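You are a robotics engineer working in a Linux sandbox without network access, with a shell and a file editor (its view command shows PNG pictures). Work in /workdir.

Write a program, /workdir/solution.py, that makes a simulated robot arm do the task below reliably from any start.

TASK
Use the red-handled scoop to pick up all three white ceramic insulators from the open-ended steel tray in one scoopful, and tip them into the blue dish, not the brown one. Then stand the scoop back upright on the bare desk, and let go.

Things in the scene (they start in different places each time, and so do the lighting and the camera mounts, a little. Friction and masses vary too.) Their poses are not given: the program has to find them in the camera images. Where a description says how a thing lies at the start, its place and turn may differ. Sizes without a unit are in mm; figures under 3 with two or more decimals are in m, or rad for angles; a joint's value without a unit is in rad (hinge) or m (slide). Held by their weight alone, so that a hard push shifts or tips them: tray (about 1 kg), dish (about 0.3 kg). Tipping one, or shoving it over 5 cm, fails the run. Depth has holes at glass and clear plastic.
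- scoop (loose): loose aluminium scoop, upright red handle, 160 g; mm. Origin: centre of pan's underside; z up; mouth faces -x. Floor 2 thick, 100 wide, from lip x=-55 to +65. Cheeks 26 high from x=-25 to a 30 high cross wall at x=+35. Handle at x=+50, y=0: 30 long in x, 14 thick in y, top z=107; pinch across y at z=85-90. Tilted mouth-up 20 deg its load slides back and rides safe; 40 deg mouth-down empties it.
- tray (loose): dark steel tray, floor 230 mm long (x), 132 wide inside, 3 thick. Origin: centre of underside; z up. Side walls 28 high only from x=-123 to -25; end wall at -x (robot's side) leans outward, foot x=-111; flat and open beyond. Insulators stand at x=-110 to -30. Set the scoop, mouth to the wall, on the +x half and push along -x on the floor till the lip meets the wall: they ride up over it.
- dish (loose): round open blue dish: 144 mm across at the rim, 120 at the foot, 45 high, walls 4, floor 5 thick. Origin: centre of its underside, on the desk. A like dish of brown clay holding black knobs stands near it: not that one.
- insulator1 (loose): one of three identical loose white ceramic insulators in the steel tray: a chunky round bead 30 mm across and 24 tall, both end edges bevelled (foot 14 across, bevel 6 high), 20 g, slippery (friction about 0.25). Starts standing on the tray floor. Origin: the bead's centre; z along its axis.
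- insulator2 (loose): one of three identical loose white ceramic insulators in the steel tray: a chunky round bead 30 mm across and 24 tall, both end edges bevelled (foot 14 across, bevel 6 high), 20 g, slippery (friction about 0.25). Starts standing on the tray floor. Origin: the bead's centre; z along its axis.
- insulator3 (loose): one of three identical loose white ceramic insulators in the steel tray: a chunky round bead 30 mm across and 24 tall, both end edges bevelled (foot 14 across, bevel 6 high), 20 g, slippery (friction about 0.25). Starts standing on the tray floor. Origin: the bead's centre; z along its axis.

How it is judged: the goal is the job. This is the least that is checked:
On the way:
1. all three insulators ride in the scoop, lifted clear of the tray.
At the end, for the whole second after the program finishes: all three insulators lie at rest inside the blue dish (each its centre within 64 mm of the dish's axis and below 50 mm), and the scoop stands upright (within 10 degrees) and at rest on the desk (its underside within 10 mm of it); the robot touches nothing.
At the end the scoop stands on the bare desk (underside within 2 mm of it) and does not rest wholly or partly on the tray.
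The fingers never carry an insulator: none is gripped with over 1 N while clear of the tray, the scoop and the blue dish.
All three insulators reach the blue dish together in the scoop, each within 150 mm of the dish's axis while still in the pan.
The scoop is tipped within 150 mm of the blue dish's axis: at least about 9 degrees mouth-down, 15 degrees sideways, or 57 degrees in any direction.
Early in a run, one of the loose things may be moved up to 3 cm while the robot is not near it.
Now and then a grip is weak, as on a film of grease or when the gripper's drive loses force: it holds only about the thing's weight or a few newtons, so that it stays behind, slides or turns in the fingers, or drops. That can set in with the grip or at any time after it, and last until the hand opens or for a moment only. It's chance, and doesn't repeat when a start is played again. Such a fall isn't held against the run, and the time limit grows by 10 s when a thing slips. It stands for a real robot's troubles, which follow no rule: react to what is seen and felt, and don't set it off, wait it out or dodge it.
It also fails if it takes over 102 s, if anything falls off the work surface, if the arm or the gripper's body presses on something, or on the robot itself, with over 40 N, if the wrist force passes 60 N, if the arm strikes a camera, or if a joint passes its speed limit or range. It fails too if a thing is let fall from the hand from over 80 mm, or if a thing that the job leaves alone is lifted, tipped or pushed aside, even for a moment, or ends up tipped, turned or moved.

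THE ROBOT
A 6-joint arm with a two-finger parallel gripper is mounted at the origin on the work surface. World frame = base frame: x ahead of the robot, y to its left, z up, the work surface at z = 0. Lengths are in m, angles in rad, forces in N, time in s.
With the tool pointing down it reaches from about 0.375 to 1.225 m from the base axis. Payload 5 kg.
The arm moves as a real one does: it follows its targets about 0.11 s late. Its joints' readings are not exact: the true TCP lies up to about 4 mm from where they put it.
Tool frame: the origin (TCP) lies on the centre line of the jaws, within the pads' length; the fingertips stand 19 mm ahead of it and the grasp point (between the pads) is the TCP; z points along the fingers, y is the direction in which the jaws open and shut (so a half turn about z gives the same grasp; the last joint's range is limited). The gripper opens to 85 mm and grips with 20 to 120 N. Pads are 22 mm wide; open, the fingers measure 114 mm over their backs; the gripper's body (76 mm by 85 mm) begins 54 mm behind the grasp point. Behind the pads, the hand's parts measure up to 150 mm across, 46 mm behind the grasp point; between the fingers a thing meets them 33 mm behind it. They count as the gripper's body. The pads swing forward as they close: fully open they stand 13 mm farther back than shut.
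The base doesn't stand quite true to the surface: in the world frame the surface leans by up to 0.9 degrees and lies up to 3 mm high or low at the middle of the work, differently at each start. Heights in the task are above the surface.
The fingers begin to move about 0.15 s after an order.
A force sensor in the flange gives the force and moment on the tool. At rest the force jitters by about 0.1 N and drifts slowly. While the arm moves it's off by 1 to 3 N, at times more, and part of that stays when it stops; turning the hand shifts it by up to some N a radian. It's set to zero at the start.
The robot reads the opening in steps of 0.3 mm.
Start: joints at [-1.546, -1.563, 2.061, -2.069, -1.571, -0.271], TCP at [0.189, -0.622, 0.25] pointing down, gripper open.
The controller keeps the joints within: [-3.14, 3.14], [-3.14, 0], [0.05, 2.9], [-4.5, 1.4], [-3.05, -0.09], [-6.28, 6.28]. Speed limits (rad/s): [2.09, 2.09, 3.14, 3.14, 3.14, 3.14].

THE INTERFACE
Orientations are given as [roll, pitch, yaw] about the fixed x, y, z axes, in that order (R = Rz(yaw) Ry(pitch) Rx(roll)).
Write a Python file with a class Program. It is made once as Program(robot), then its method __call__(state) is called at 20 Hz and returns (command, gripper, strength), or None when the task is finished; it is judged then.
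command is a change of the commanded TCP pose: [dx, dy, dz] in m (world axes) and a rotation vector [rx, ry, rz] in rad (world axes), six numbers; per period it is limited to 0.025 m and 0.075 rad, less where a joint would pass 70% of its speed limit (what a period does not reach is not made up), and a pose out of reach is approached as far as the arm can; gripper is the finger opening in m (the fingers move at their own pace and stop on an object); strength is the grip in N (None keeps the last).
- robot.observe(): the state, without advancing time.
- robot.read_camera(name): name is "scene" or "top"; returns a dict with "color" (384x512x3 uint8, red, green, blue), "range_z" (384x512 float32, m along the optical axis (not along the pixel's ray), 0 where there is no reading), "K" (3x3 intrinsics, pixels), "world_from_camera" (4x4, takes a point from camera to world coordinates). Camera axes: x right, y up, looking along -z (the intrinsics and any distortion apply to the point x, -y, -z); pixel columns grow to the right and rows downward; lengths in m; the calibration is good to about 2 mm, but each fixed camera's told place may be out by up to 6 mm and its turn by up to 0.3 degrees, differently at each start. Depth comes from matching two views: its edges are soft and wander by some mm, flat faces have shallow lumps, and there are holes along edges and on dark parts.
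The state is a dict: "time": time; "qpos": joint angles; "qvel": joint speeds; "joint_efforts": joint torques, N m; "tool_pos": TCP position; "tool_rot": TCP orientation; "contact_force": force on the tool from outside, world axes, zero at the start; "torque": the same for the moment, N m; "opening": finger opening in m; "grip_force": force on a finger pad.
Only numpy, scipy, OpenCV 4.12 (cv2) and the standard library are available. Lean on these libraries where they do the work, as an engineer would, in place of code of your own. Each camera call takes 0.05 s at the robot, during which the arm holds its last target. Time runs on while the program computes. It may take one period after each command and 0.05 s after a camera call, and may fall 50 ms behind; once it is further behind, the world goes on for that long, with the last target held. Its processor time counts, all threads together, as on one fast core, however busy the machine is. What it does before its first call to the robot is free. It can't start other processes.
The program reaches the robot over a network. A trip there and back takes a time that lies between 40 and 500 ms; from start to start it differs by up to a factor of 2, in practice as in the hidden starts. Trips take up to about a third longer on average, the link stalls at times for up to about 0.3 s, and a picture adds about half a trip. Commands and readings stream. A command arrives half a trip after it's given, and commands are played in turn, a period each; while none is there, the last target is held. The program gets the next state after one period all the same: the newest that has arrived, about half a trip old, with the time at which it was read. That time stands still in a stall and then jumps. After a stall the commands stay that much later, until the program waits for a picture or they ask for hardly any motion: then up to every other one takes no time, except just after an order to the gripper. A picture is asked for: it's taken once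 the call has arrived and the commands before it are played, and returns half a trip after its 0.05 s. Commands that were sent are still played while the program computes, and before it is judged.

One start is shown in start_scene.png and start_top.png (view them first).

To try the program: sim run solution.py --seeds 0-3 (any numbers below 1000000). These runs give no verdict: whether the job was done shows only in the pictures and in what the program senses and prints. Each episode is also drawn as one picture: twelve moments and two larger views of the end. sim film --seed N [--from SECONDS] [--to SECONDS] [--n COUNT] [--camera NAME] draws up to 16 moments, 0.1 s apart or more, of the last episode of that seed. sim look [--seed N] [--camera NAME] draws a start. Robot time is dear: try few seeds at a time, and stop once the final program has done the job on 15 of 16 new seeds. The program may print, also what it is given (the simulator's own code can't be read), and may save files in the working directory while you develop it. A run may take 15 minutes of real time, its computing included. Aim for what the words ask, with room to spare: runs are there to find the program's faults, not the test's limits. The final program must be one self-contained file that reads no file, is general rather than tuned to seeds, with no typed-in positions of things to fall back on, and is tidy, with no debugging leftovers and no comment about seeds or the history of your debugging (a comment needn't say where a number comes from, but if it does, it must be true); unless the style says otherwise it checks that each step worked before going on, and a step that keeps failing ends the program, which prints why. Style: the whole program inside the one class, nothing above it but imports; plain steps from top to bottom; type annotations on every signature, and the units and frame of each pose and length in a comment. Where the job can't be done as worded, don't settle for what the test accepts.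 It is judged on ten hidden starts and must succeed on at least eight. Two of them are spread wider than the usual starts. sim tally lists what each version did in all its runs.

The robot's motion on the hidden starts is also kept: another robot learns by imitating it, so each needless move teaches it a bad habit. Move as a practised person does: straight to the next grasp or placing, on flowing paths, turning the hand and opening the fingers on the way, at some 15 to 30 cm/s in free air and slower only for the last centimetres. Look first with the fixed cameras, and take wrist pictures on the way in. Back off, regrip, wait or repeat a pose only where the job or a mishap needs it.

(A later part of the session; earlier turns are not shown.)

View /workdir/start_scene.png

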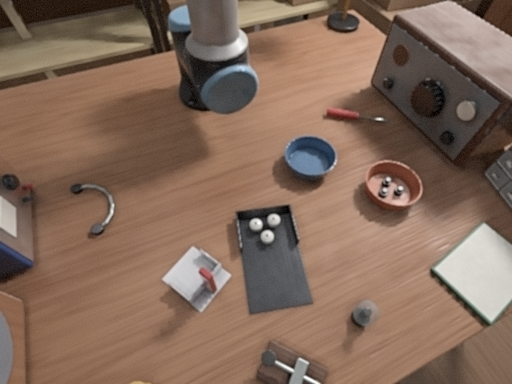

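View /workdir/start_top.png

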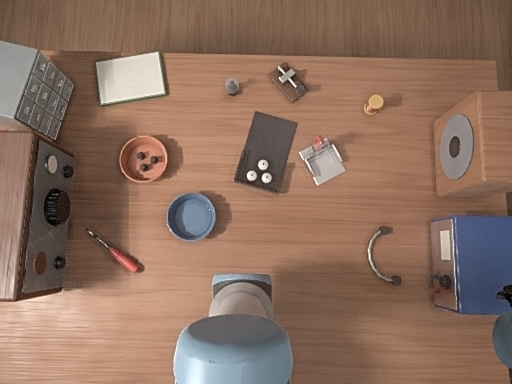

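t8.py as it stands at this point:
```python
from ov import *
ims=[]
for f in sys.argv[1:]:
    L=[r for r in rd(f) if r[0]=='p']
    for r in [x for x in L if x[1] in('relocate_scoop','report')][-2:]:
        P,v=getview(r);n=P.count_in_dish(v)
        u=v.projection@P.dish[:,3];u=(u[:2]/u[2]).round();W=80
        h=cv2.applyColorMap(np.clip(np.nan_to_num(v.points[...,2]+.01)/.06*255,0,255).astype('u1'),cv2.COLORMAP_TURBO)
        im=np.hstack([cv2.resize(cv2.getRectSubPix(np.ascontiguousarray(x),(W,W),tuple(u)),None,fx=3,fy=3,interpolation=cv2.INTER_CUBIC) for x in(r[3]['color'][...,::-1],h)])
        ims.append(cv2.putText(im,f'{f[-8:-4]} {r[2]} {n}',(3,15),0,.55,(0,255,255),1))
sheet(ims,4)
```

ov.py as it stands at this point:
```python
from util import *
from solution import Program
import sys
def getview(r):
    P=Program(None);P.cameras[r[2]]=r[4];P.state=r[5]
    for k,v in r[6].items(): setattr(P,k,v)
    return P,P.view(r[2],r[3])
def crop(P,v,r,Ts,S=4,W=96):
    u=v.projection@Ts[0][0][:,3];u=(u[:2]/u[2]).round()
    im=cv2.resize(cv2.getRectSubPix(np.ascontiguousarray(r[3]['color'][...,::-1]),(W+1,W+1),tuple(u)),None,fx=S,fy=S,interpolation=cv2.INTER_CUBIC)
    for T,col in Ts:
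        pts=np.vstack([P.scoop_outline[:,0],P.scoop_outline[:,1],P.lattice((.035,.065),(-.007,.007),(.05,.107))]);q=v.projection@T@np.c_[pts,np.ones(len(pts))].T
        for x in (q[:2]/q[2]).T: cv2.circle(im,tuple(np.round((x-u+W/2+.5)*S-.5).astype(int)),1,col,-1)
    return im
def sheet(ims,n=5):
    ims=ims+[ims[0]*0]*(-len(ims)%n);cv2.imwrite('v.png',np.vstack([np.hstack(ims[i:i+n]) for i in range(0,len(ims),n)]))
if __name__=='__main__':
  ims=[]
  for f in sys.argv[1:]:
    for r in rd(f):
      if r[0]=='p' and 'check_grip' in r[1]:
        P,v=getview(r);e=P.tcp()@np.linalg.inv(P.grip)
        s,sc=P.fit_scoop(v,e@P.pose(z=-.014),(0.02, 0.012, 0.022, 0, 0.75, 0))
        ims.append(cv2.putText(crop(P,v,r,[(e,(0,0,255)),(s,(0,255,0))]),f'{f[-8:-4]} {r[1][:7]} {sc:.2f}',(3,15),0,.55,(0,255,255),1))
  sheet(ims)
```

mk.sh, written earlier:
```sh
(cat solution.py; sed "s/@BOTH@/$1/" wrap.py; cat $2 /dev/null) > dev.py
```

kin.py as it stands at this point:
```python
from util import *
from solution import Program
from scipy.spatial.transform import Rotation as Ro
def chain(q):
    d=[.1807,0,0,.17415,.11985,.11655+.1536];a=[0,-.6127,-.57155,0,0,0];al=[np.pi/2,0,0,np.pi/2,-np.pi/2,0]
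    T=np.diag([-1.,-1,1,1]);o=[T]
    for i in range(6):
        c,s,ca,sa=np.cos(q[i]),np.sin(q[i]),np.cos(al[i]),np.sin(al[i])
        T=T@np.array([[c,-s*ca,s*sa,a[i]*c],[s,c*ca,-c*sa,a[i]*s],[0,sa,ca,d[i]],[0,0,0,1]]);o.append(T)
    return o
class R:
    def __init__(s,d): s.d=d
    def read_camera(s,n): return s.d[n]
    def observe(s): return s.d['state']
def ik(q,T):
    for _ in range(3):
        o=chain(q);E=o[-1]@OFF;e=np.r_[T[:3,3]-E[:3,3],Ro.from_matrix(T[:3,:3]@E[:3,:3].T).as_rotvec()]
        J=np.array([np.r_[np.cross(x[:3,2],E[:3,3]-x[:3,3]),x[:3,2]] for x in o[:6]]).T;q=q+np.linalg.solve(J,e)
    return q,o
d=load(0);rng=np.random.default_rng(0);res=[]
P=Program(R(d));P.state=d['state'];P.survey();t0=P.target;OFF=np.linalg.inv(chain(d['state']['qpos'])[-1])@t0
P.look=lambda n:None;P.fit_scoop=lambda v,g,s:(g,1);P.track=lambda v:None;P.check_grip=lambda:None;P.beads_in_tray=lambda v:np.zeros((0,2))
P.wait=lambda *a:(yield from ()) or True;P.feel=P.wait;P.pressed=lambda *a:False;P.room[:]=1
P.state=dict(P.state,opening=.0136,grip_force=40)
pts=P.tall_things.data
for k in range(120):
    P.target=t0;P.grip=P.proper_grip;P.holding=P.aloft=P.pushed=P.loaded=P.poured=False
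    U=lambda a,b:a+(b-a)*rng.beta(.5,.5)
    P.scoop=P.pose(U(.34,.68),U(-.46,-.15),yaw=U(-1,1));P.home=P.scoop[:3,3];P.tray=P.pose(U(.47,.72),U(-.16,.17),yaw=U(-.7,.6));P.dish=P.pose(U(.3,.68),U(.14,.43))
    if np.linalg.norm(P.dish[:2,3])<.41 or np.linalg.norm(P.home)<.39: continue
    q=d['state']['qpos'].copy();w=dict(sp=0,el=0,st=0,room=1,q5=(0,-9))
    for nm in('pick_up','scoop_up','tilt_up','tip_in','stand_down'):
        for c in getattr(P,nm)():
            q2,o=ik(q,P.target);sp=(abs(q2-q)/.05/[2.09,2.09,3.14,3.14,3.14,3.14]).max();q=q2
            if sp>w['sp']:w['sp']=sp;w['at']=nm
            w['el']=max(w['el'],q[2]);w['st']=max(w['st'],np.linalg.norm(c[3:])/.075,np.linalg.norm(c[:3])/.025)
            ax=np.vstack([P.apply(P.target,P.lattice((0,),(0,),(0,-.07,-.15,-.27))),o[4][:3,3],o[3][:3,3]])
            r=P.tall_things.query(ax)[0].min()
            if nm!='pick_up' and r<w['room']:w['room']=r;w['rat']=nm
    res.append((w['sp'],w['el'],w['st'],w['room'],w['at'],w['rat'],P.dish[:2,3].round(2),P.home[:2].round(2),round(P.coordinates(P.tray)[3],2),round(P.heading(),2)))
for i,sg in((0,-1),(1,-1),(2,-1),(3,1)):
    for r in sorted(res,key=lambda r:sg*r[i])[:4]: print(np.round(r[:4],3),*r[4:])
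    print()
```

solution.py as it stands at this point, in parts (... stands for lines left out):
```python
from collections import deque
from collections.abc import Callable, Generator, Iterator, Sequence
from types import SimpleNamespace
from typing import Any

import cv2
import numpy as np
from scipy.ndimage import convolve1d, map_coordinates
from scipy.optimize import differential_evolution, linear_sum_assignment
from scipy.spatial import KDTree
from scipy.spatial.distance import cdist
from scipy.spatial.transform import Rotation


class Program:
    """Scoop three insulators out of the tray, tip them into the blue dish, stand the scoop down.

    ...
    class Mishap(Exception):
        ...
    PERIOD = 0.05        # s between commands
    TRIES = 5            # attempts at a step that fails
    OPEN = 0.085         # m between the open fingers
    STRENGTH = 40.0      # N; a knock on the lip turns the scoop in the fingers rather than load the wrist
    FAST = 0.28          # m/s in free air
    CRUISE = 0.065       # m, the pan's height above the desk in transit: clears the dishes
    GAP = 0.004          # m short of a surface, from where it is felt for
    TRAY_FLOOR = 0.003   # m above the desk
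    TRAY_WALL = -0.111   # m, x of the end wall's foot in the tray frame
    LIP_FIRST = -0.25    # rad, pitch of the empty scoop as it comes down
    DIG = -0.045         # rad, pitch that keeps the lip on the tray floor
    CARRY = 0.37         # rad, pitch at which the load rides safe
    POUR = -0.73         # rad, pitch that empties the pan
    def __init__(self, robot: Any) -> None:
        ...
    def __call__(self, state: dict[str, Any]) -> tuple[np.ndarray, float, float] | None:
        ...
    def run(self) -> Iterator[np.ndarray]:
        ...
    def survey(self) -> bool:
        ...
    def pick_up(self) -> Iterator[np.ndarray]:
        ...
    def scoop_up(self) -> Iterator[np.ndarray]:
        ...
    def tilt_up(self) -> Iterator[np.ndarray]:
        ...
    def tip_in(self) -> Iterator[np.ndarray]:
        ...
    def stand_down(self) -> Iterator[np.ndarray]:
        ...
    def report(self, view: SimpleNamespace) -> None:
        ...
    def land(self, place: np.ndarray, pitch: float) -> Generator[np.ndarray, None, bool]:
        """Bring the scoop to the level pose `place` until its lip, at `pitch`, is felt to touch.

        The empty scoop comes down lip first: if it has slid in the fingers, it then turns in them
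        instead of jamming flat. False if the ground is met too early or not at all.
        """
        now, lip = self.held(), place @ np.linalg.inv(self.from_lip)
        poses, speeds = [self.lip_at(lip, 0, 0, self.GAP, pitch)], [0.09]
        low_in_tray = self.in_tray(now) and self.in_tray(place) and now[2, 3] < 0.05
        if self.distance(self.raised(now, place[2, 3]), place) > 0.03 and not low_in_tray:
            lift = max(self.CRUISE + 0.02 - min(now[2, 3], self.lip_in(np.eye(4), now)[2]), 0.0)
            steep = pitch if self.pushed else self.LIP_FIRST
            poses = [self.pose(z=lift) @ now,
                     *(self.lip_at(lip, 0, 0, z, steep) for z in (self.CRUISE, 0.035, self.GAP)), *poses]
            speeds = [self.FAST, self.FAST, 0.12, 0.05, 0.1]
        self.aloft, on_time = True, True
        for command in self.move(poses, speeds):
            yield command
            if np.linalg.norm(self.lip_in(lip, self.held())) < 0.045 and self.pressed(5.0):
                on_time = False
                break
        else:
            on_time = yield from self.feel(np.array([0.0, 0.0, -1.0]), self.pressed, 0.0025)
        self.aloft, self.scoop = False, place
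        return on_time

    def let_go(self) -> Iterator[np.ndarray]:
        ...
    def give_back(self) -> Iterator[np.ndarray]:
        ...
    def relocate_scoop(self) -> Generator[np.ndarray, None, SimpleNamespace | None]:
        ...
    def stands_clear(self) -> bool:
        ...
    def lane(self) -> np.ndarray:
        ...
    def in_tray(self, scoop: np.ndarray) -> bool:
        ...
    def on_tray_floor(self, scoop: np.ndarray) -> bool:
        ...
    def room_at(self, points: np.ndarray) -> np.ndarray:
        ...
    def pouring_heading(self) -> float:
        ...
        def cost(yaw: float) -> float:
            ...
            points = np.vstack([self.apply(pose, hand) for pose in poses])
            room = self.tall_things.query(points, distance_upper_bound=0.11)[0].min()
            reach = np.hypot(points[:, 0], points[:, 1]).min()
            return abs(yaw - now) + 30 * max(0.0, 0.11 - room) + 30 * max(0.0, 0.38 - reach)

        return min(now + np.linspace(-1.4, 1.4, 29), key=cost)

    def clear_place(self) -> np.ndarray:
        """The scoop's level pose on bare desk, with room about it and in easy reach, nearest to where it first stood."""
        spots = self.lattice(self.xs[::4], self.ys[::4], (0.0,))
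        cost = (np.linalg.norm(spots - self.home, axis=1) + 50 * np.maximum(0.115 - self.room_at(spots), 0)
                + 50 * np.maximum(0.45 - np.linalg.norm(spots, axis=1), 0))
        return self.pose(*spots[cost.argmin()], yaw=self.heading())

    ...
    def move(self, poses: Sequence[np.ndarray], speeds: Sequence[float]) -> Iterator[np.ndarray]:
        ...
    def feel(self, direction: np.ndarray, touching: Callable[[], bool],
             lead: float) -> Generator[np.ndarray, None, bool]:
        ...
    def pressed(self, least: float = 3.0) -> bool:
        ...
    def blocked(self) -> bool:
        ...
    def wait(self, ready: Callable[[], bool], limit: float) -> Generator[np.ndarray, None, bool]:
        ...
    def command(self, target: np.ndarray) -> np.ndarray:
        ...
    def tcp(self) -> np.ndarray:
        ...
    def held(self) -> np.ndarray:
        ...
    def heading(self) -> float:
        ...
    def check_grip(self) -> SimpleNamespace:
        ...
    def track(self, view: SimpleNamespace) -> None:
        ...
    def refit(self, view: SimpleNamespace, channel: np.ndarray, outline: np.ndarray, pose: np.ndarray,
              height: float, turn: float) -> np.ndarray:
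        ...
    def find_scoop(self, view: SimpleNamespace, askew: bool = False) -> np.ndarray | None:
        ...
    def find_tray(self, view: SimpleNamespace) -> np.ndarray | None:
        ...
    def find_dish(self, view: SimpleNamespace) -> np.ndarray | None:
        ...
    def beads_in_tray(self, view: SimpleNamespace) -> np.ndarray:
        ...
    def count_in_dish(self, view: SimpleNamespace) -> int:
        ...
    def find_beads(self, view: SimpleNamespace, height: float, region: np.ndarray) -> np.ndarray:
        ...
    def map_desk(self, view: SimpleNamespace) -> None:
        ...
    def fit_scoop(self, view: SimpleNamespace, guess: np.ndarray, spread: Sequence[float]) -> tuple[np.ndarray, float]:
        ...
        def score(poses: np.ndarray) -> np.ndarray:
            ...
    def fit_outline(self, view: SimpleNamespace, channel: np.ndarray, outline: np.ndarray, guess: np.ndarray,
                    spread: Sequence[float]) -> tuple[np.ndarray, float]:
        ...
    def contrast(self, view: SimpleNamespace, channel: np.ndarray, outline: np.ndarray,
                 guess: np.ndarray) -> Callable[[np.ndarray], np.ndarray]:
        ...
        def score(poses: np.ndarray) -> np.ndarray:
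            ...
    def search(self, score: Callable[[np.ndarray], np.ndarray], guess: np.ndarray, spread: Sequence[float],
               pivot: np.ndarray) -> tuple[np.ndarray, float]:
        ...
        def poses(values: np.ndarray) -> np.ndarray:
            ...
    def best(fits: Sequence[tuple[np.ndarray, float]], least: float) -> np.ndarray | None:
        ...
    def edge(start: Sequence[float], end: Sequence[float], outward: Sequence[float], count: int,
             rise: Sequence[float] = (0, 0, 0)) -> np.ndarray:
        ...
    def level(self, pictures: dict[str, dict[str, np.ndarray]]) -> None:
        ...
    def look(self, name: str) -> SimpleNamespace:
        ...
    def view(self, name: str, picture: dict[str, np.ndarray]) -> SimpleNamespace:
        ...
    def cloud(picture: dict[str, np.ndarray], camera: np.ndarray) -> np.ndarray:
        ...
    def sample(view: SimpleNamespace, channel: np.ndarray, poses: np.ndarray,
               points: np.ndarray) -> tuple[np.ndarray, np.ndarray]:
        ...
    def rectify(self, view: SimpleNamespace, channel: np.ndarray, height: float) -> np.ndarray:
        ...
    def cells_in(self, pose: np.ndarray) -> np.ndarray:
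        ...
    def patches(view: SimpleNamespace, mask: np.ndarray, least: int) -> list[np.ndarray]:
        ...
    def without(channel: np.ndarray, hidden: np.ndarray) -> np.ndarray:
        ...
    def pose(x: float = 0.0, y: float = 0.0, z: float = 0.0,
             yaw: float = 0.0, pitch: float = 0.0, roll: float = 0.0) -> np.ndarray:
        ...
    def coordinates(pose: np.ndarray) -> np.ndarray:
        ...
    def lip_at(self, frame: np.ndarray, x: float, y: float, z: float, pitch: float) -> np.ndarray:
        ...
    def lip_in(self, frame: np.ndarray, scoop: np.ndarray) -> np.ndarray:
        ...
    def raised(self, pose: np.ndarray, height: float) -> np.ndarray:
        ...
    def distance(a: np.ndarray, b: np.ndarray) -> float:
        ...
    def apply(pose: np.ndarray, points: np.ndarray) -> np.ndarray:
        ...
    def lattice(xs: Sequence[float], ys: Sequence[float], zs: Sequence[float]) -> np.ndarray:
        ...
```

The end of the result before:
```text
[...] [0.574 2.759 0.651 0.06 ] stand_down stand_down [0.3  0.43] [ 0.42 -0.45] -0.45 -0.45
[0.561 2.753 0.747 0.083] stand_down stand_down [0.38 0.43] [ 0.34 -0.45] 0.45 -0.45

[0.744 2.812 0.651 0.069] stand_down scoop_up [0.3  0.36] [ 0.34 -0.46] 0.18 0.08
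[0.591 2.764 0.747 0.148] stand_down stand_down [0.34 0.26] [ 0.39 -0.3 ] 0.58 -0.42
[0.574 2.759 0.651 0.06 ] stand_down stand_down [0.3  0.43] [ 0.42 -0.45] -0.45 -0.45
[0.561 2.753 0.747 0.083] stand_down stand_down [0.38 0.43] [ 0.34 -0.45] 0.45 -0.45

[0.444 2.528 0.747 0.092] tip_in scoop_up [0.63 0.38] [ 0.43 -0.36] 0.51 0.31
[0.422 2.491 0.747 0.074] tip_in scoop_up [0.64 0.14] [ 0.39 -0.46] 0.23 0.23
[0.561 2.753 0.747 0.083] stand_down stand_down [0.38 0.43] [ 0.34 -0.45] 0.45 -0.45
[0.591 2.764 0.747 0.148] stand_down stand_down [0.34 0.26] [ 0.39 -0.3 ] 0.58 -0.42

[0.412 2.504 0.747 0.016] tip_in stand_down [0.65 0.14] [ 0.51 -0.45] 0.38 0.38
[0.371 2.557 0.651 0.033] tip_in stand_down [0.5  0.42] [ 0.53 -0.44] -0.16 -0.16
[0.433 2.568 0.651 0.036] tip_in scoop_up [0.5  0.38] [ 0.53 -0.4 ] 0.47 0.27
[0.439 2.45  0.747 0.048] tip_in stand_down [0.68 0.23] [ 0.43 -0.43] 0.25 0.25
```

```bash
cd /workdir; python3 - <<'E'
s=open('solution.py').read()
def rep(a,b):
    global s
    assert a in s,a
    s=s.replace(a,b)
rep("""            poses = [self.pose(z=lift) @ now,
                     *(self.lip_at(lip, 0, 0, z, steep) for z in (self.CRUISE, 0.035, self.GAP)), *poses]
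            speeds = [self.FAST, self.FAST, 0.12, 0.05, 0.1]
""","""            up, down = self.pose(z=lift) @ now, [self.lip_at(lip, 0, 0, z, steep) for z in (self.CRUISE, 0.035, self.GAP)]
            poses = [up, self.half_way(up, down[0]), *down, *poses]
            speeds = [self.FAST, self.FAST, self.FAST, 0.12, 0.05, 0.1]
""")
rep("""    def clear_place(""","""    def half_way(self, start: np.ndarray, end: np.ndarray) -> np.ndarray:
        \"\"\"The pose half way between two, moved outward if the straight line cuts close by the robot's base.\"\"\"
        middle = (self.coordinates(start) + self.coordinates(end)) / 2
        least = min(np.linalg.norm(start[:2, 3]), np.linalg.norm(end[:2, 3]), 0.45)
        middle[:2] *= max(1.0, least / np.linalg.norm(middle[:2]))
        return self.pose(*middle)

    def clear_place(""")
open('solution.py','w').write(s)
s=open('kin.py').read()
s=s.replace("pts=P.tall_things.data","from scipy.spatial import KDTree\npts=P.tall_things.data;P.tall_things=KDTree(pts[abs(pts[:,1])>.48])")
open('kin.py','w').write(s)
E
OMP_NUM_THREADS=1 python3 kin.py; mv logs/* old/; sh mk.sh False; sim run dev.py --seeds 9-12
```

```text
[0.543 2.768 0.651 0.069] stand_down scoop_up [0.3  0.36] [ 0.34 -0.46] 0.18 0.08
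[0.513 2.748 0.651 0.072] stand_down scoop_up [0.31 0.38] [ 0.55 -0.46] 0.54 0.04
[0.513 2.721 0.747 0.239] stand_down stand_down [0.34 0.26] [ 0.39 -0.3 ] 0.58 -0.42
[0.5   2.713 0.747 0.214] stand_down tip_in [0.32 0.3 ] [ 0.51 -0.22] 0.57 -0.23

[0.543 2.768 0.651 0.069] stand_down scoop_up [0.3  0.36] [ 0.34 -0.46] 0.18 0.08
[0.513 2.748 0.651 0.072] stand_down scoop_up [0.31 0.38] [ 0.55 -0.46] 0.54 0.04
[0.499 2.727 0.747 0.073] stand_down scoop_up [0.32 0.3 ] [ 0.6  -0.46] 0.6 -0.3
[0.513 2.721 0.747 0.239] stand_down stand_down [0.34 0.26] [ 0.39 -0.3 ] 0.58 -0.42

[0.444 2.528 0.747 0.121] tip_in tip_in [0.63 0.38] [ 0.43 -0.36] 0.51 0.31
[0.422 2.491 0.747 0.101] tip_in stand_down [0.64 0.14] [ 0.39 -0.46] 0.23 0.23
[0.449 2.679 0.747 0.083] stand_down stand_down [0.38 0.43] [ 0.34 -0.45] 0.45 -0.45
[0.513 2.721 0.747 0.239] stand_down stand_down [0.34 0.26] [ 0.39 -0.3 ] 0.58 -0.42

[0.432 2.561 0.651 0.065] tip_in scoop_up [0.63 0.17] [ 0.34 -0.46] -0.13 -0.13
[0.543 2.768 0.651 0.069] stand_down scoop_up [0.3  0.36] [ 0.34 -0.46] 0.18 0.08
[0.412 2.669 0.651 0.071] stand_down scoop_up [0.52 0.43] [ 0.35 -0.44] 0.05 -0.05
[0.513 2.748 0.651 0.072] stand_down scoop_up [0.31 0.38] [ 0.55 -0.46] 0.54 0.04

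seed 9: ran (26.23 s, 0.65 s of it while the program computed)
  peaks (forces smoothed over 0.04 s; joint_speed as a share of its limit): {'wrist_N': 19.07, 'joint_speed': 0.42}
  printed:
    logs/r219311869_18169.pkl
    3.3 pick_up fit 1.09 [-21.8  -9.5   0.    0.2   0.    0. ]
    9.3 scoop_up/land/feel True after 4.5 mm
    9.6 scoop_up fit 0.78 [ 3.6 -0.2  0.   0.   0.   0. ]
    11.9 scoop_up/feel True after 5.1 mm
    13.1 tilt_up/check_grip scores (0.55, 0.55) grip change [ 0.5  3.5  0.   0.   0.  -0. ]
    15.6 tip_in/check_grip scores (0.84, 0.85) grip change [ 0.1 -2.1  0.   0.   0.   0. ]
    23.1 stand_down/land/feel True after 4.9 mm
    24.5 relocate_scoop fit 1.15 [-4.7 -3.4  0.  -0.2  0.   0. ]
    The scoop stands, but only 2 of 3 insulators are seen in the dish.
seed 10: ran (27.6 s, 0.63 s of it while the program computed)
  peaks (forces smoothed over 0.04 s; joint_speed as a share of its limit): {'wrist_N': 24.05, 'joint_speed': 0.4}
  printed:
    logs/r219311582_18170.pkl
    4.1 pick_up fit 1.07 [-0.7  0.8  0.  -0.6  0.   0. ]
    9.6 scoop_up/land/feel True after 5.0 mm
    10.0 scoop_up fit 0.58 [ 0.1 -0.3  0.   0.   0.   0. ]
      moved: tray [ 0. -0. -0.] dish [-15.   14.5]
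    12.5 scoop_up/feel True after 5.0 mm
    13.8 tilt_up/check_grip scores (0.63, 0.61) grip change [-2.2 -0.4  0.  -0.   0.   0. ]
    16.9 tip_in/check_grip scores (0.57, 0.62) grip change [-0.2  7.3  0.  -0.   0.   0. ]
    24.5 stand_down/land/feel True after 5.4 mm
    26.1 relocate_scoop fit 1.17 [-0.1 -9.7  0.  -0.7  0.   0. ]
    Done.
seed 11: ran (24.22 s, 0.68 s of it while the program computed)
  peaks (forces smoothed over 0.04 s; joint_speed as a share of its limit): {'wrist_N': 25.27, 'joint_speed': 0.43}
  printed:
    logs/r219311453_18171.pkl
    3.9 pick_up fit 1.17 [ 13.4 -17.9   0.    1.1   0.    0. ]
    9.2 scoop_up/land/feel True after 4.1 mm
    9.6 scoop_up fit 0.58 [ 0.4 -5.5  0.   0.   0.   0. ]
    12.1 scoop_up/feel True after 5.7 mm
    13.3 tilt_up/check_grip scores (0.71, 0.77) grip change [-0.9 -0.1  0.  -0.   0.   0. ]
    14.9 tip_in/check_grip scores (0.49, 0.5) grip change [ 4.6 -0.4  0.   0.   0.   0. ]
    21.4 stand_down/land/feel True after 5.3 mm
    22.7 relocate_scoop fit 0.94 [-3.7 -1.7  0.  -0.4  0.   0. ]
    Done.
seed 12: ran (25.82 s, 0.51 s of it while the program computed)
  peaks (forces smoothed over 0.04 s; joint_speed as a share of its limit): {'wrist_N': 29.15, 'joint_speed': 0.39}
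  printed:
    logs/r219311460_18173.pkl
    3.8 pick_up fit 1.11 [17.2 11.8  0.   1.2  0.   0. ]
    9.3 scoop_up/land/feel True after 4.7 mm
    9.7 scoop_up fit 0.58 [ 2.3 -2.   0.   0.   0.   0. ]
    12.1 scoop_up/feel True after 4.6 mm
    13.4 tilt_up/check_grip scores (0.78, 0.8) grip change [-2.   2.1  0.  -0.   0.  -0. ]
    16.0 tip_in/check_grip scores (0.87, 0.86) grip change [ 4.7 -5.3  0.  -0.   0.  -0. ]
    22.9 stand_down/land/feel True after 4.9 mm
    24.3 relocate_scoop fit 1.11 [-6.3  2.4  0.  -0.8  0.   0. ]
    Done.
seed 9 drawn, picture: /workdir/pics/film_32_9.png
seed 10 drawn, picture: /workdir/pics/film_32_10.png
seed 11 drawn, picture: /workdir/pics/film_32_11.png
seed 12 drawn, picture: /workdir/pics/film_32_12.png
4 run
```

```bash
cd /workdir; python3 t8.py logs/r*; cp v.png v1.png; cat > t9.py <<'E'
from ov import *
ims=[]
for f in sys.argv[1:]:
    for r in rd(f):
      if r[0]=='p' and r[1] not in('survey','report'):
        P,v=getview(r);T=P.held() if r[1] not in('pick_up','relocate_scoop') else P.scoop
        im=crop(P,v,r,[(T,(0,0,255))],3,128)
        ims.append(cv2.putText(im,f'{f[-8:-4]} {r[1][:9]} {r[2]} {r[5]["time"]:.1f}',(3,15),0,.55,(0,255,255),1))
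sheet(ims,5)
E
python3 t9.py logs/r*
```

View /workdir/v1.png

View /workdir/v.png

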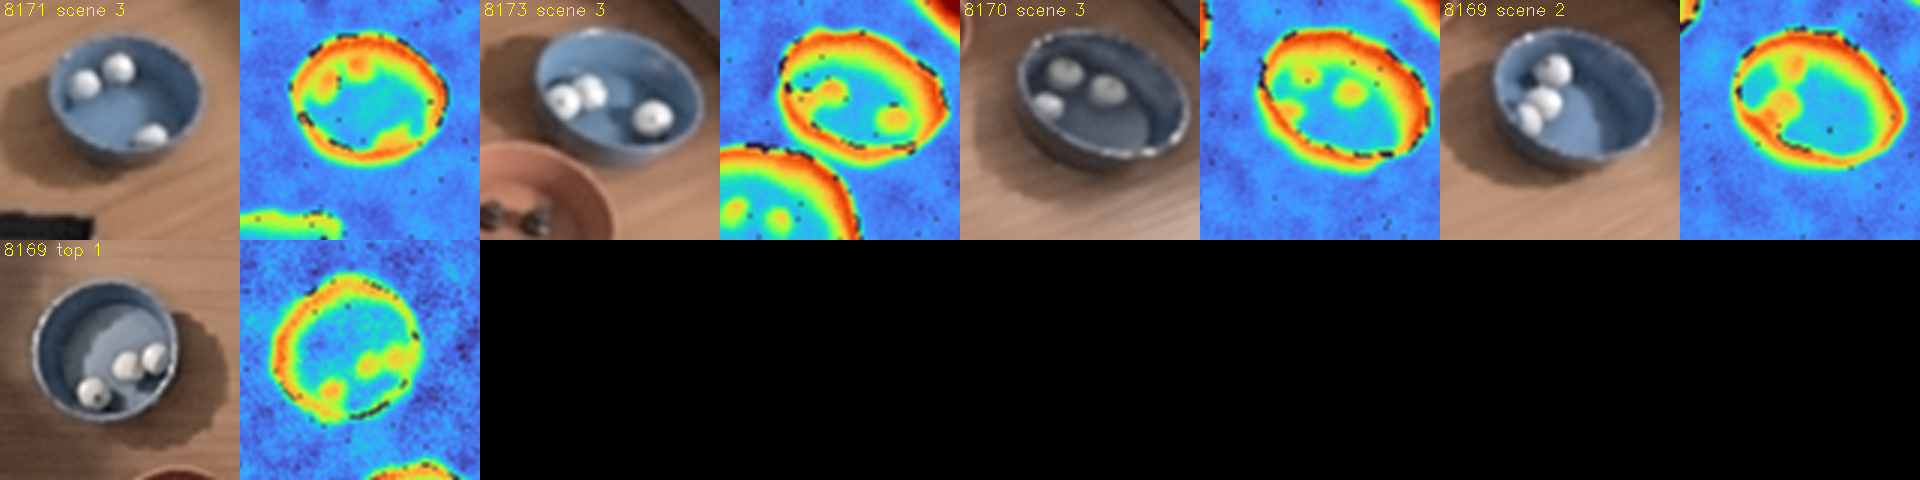

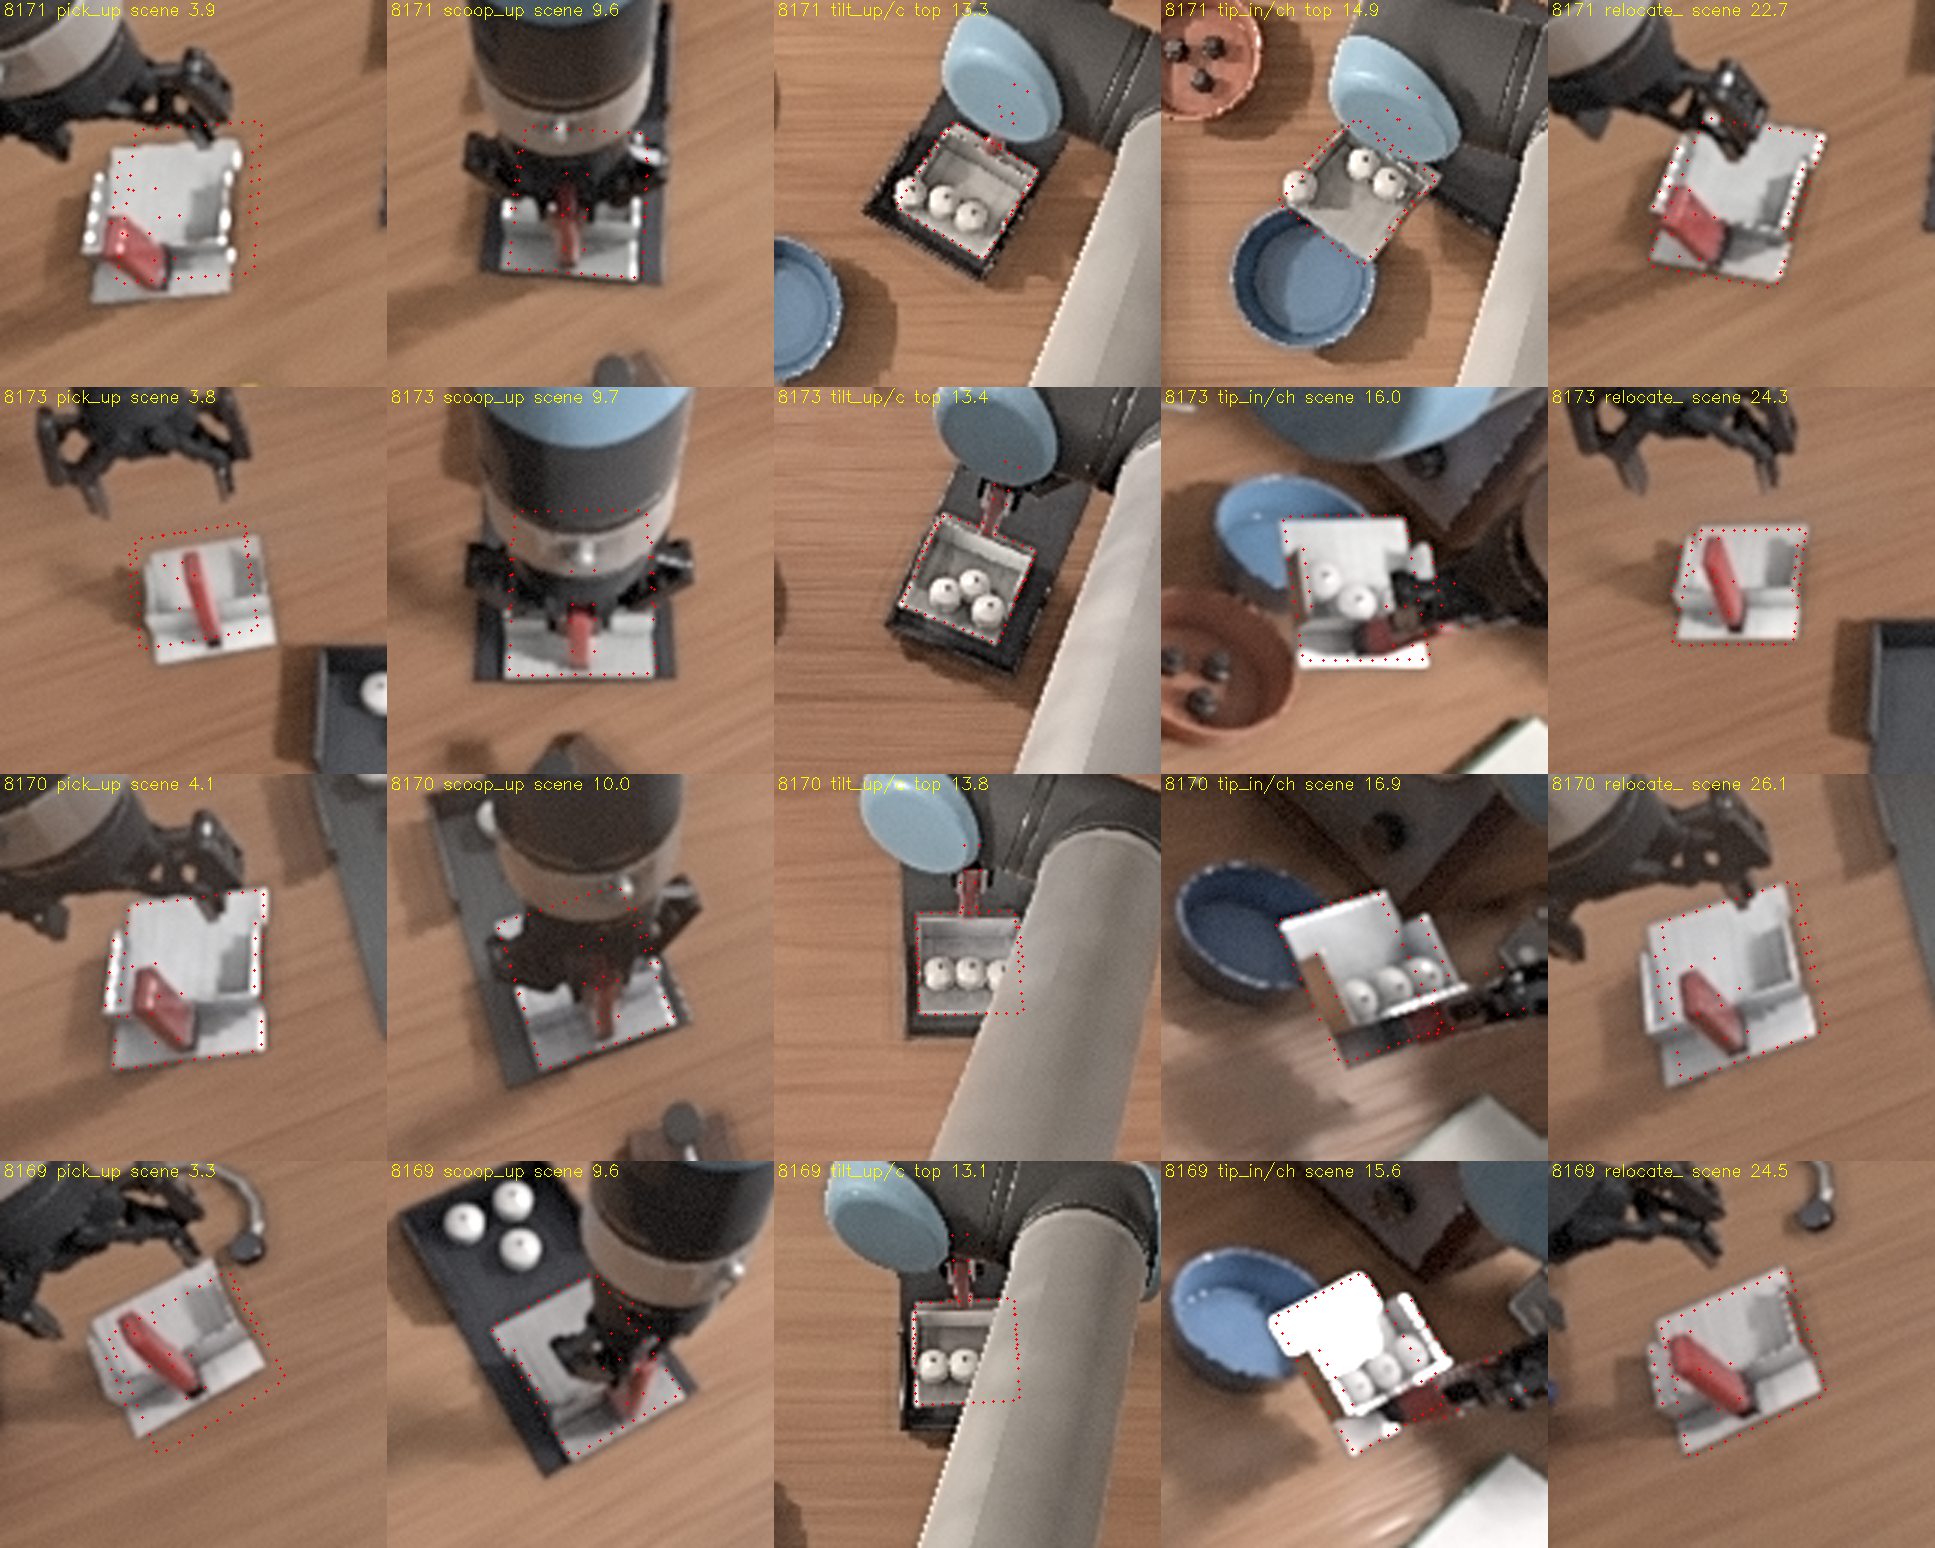

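```bash
cd /workdir; cat > t10.py <<'E'
from ov import *
ims=[]
def rect(P,v,r,T,z,xs=(-.14,.14),ys=(-.09,.09),res=.0006):
    H=(v.projection@T)@np.array([[0,-res,xs[1]],[-res,0,ys[1]],[0,0,z],[0,0,1]])
    im=cv2.warpPerspective(r[3]['color'][...,::-1].copy(),H,(int((ys[1]-ys[0])/res),int((xs[1]-xs[0])/res)),flags=cv2.INTER_CUBIC|cv2.WARP_INVERSE_MAP)
    return im
def lines(im,ys,col):
    for y in ys: cv2.line(im,(int((.09-y)/.0006),0),(int((.09-y)/.0006),im.shape[0]),col,1)
    return im
for f in sys.argv[1:]:
    L=[r for r in rd(f) if r[0]=='p']
    r0=L[2];P,v=getview(r0);b0=P.beads_in_tray(v);tr=P.tray
    a=lines(rect(P,v,r0,tr,.003),(-.07,0,.07),(0,255,0))
    r=[x for x in L if x[1]=='scoop_up'][0];P,v=getview(r);b1=P.beads
    b=lines(rect(P,v,r,P.tray,.003),(-.07,0,.07),(0,255,0))
    r=[x for x in L if x[1].startswith('tilt_up')][0];P,v=getview(r);T=P.held()
    ty=P.fit_outline(v,P.without(v.dark,v.points[...,2]>.036),P.tray_outline,P.tray,(.01,.01,0,0,0,0))[0]
    S=P.fit_scoop(v,T,(.01,.01,0,0,0,0))[0]
    c=lines(rect(P,v,r,S,.018),(-.05,0,.05),(0,0,255))
    print(f[-8:-4],r[2],'top',(b0*1000).round().tolist(),'scene',(P.beads[:,1]*1000).round(),'lane',(P.lip_in(P.tray,P.lane())[1]*1000).round(1),'actual',(P.lip_in(ty,S)[1]*1000).round(1))
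    ims.append(cv2.putText(np.hstack([a,b,c]),f[-8:-4],(3,15),0,.55,(0,255,255),1))
sheet(ims,2)
E
python3 t10.py logs/r* old/r2190*
```

View /workdir/v.png

```text
8171 top top [[-50.0, 2.0], [-88.0, 23.0], [-87.0, -18.0]] scene [ 25. -16. -43.] lane -10.2 actual -9.8
8173 top top [[-93.0, 25.0], [-88.0, -16.0], [-52.0, 17.0]] scene [ 24. -17.  40.] lane 11.0 actual 9.4
8170 top top [[-90.0, 25.0], [-92.0, -15.0], [-52.0, 9.0]] scene [ 28. -15.  11.] lane 7.4 actual 6.5
8169 top top [[-93.0, -20.0], [-51.0, 10.0], [-90.0, 27.0]] scene [ 27. -20.  10.] lane 4.5 actual 2.8
4300 top top [[-92.0, 26.0], [-89.0, -19.0], [-47.0, 13.0]] scene [-19.  29. -36.] lane -6.0 actual -5.5
4301 top top [[-94.0, -13.0], [-89.0, 31.0], [-51.0, 2.0]] scene [ 31. -13.   5.] lane 8.2 actual 4.3
4298 top top [[-90.0, -23.0], [-98.0, 26.0], [-56.0, -7.0]] scene [ 29. -24.  -7.] lane 0.8 actual -1.8
4299 top top [[-90.0, 23.0], [-88.0, -23.0], [-53.0, 7.0]] scene [ 26. -23.   7.] lane 2.2 actual -2.8
```

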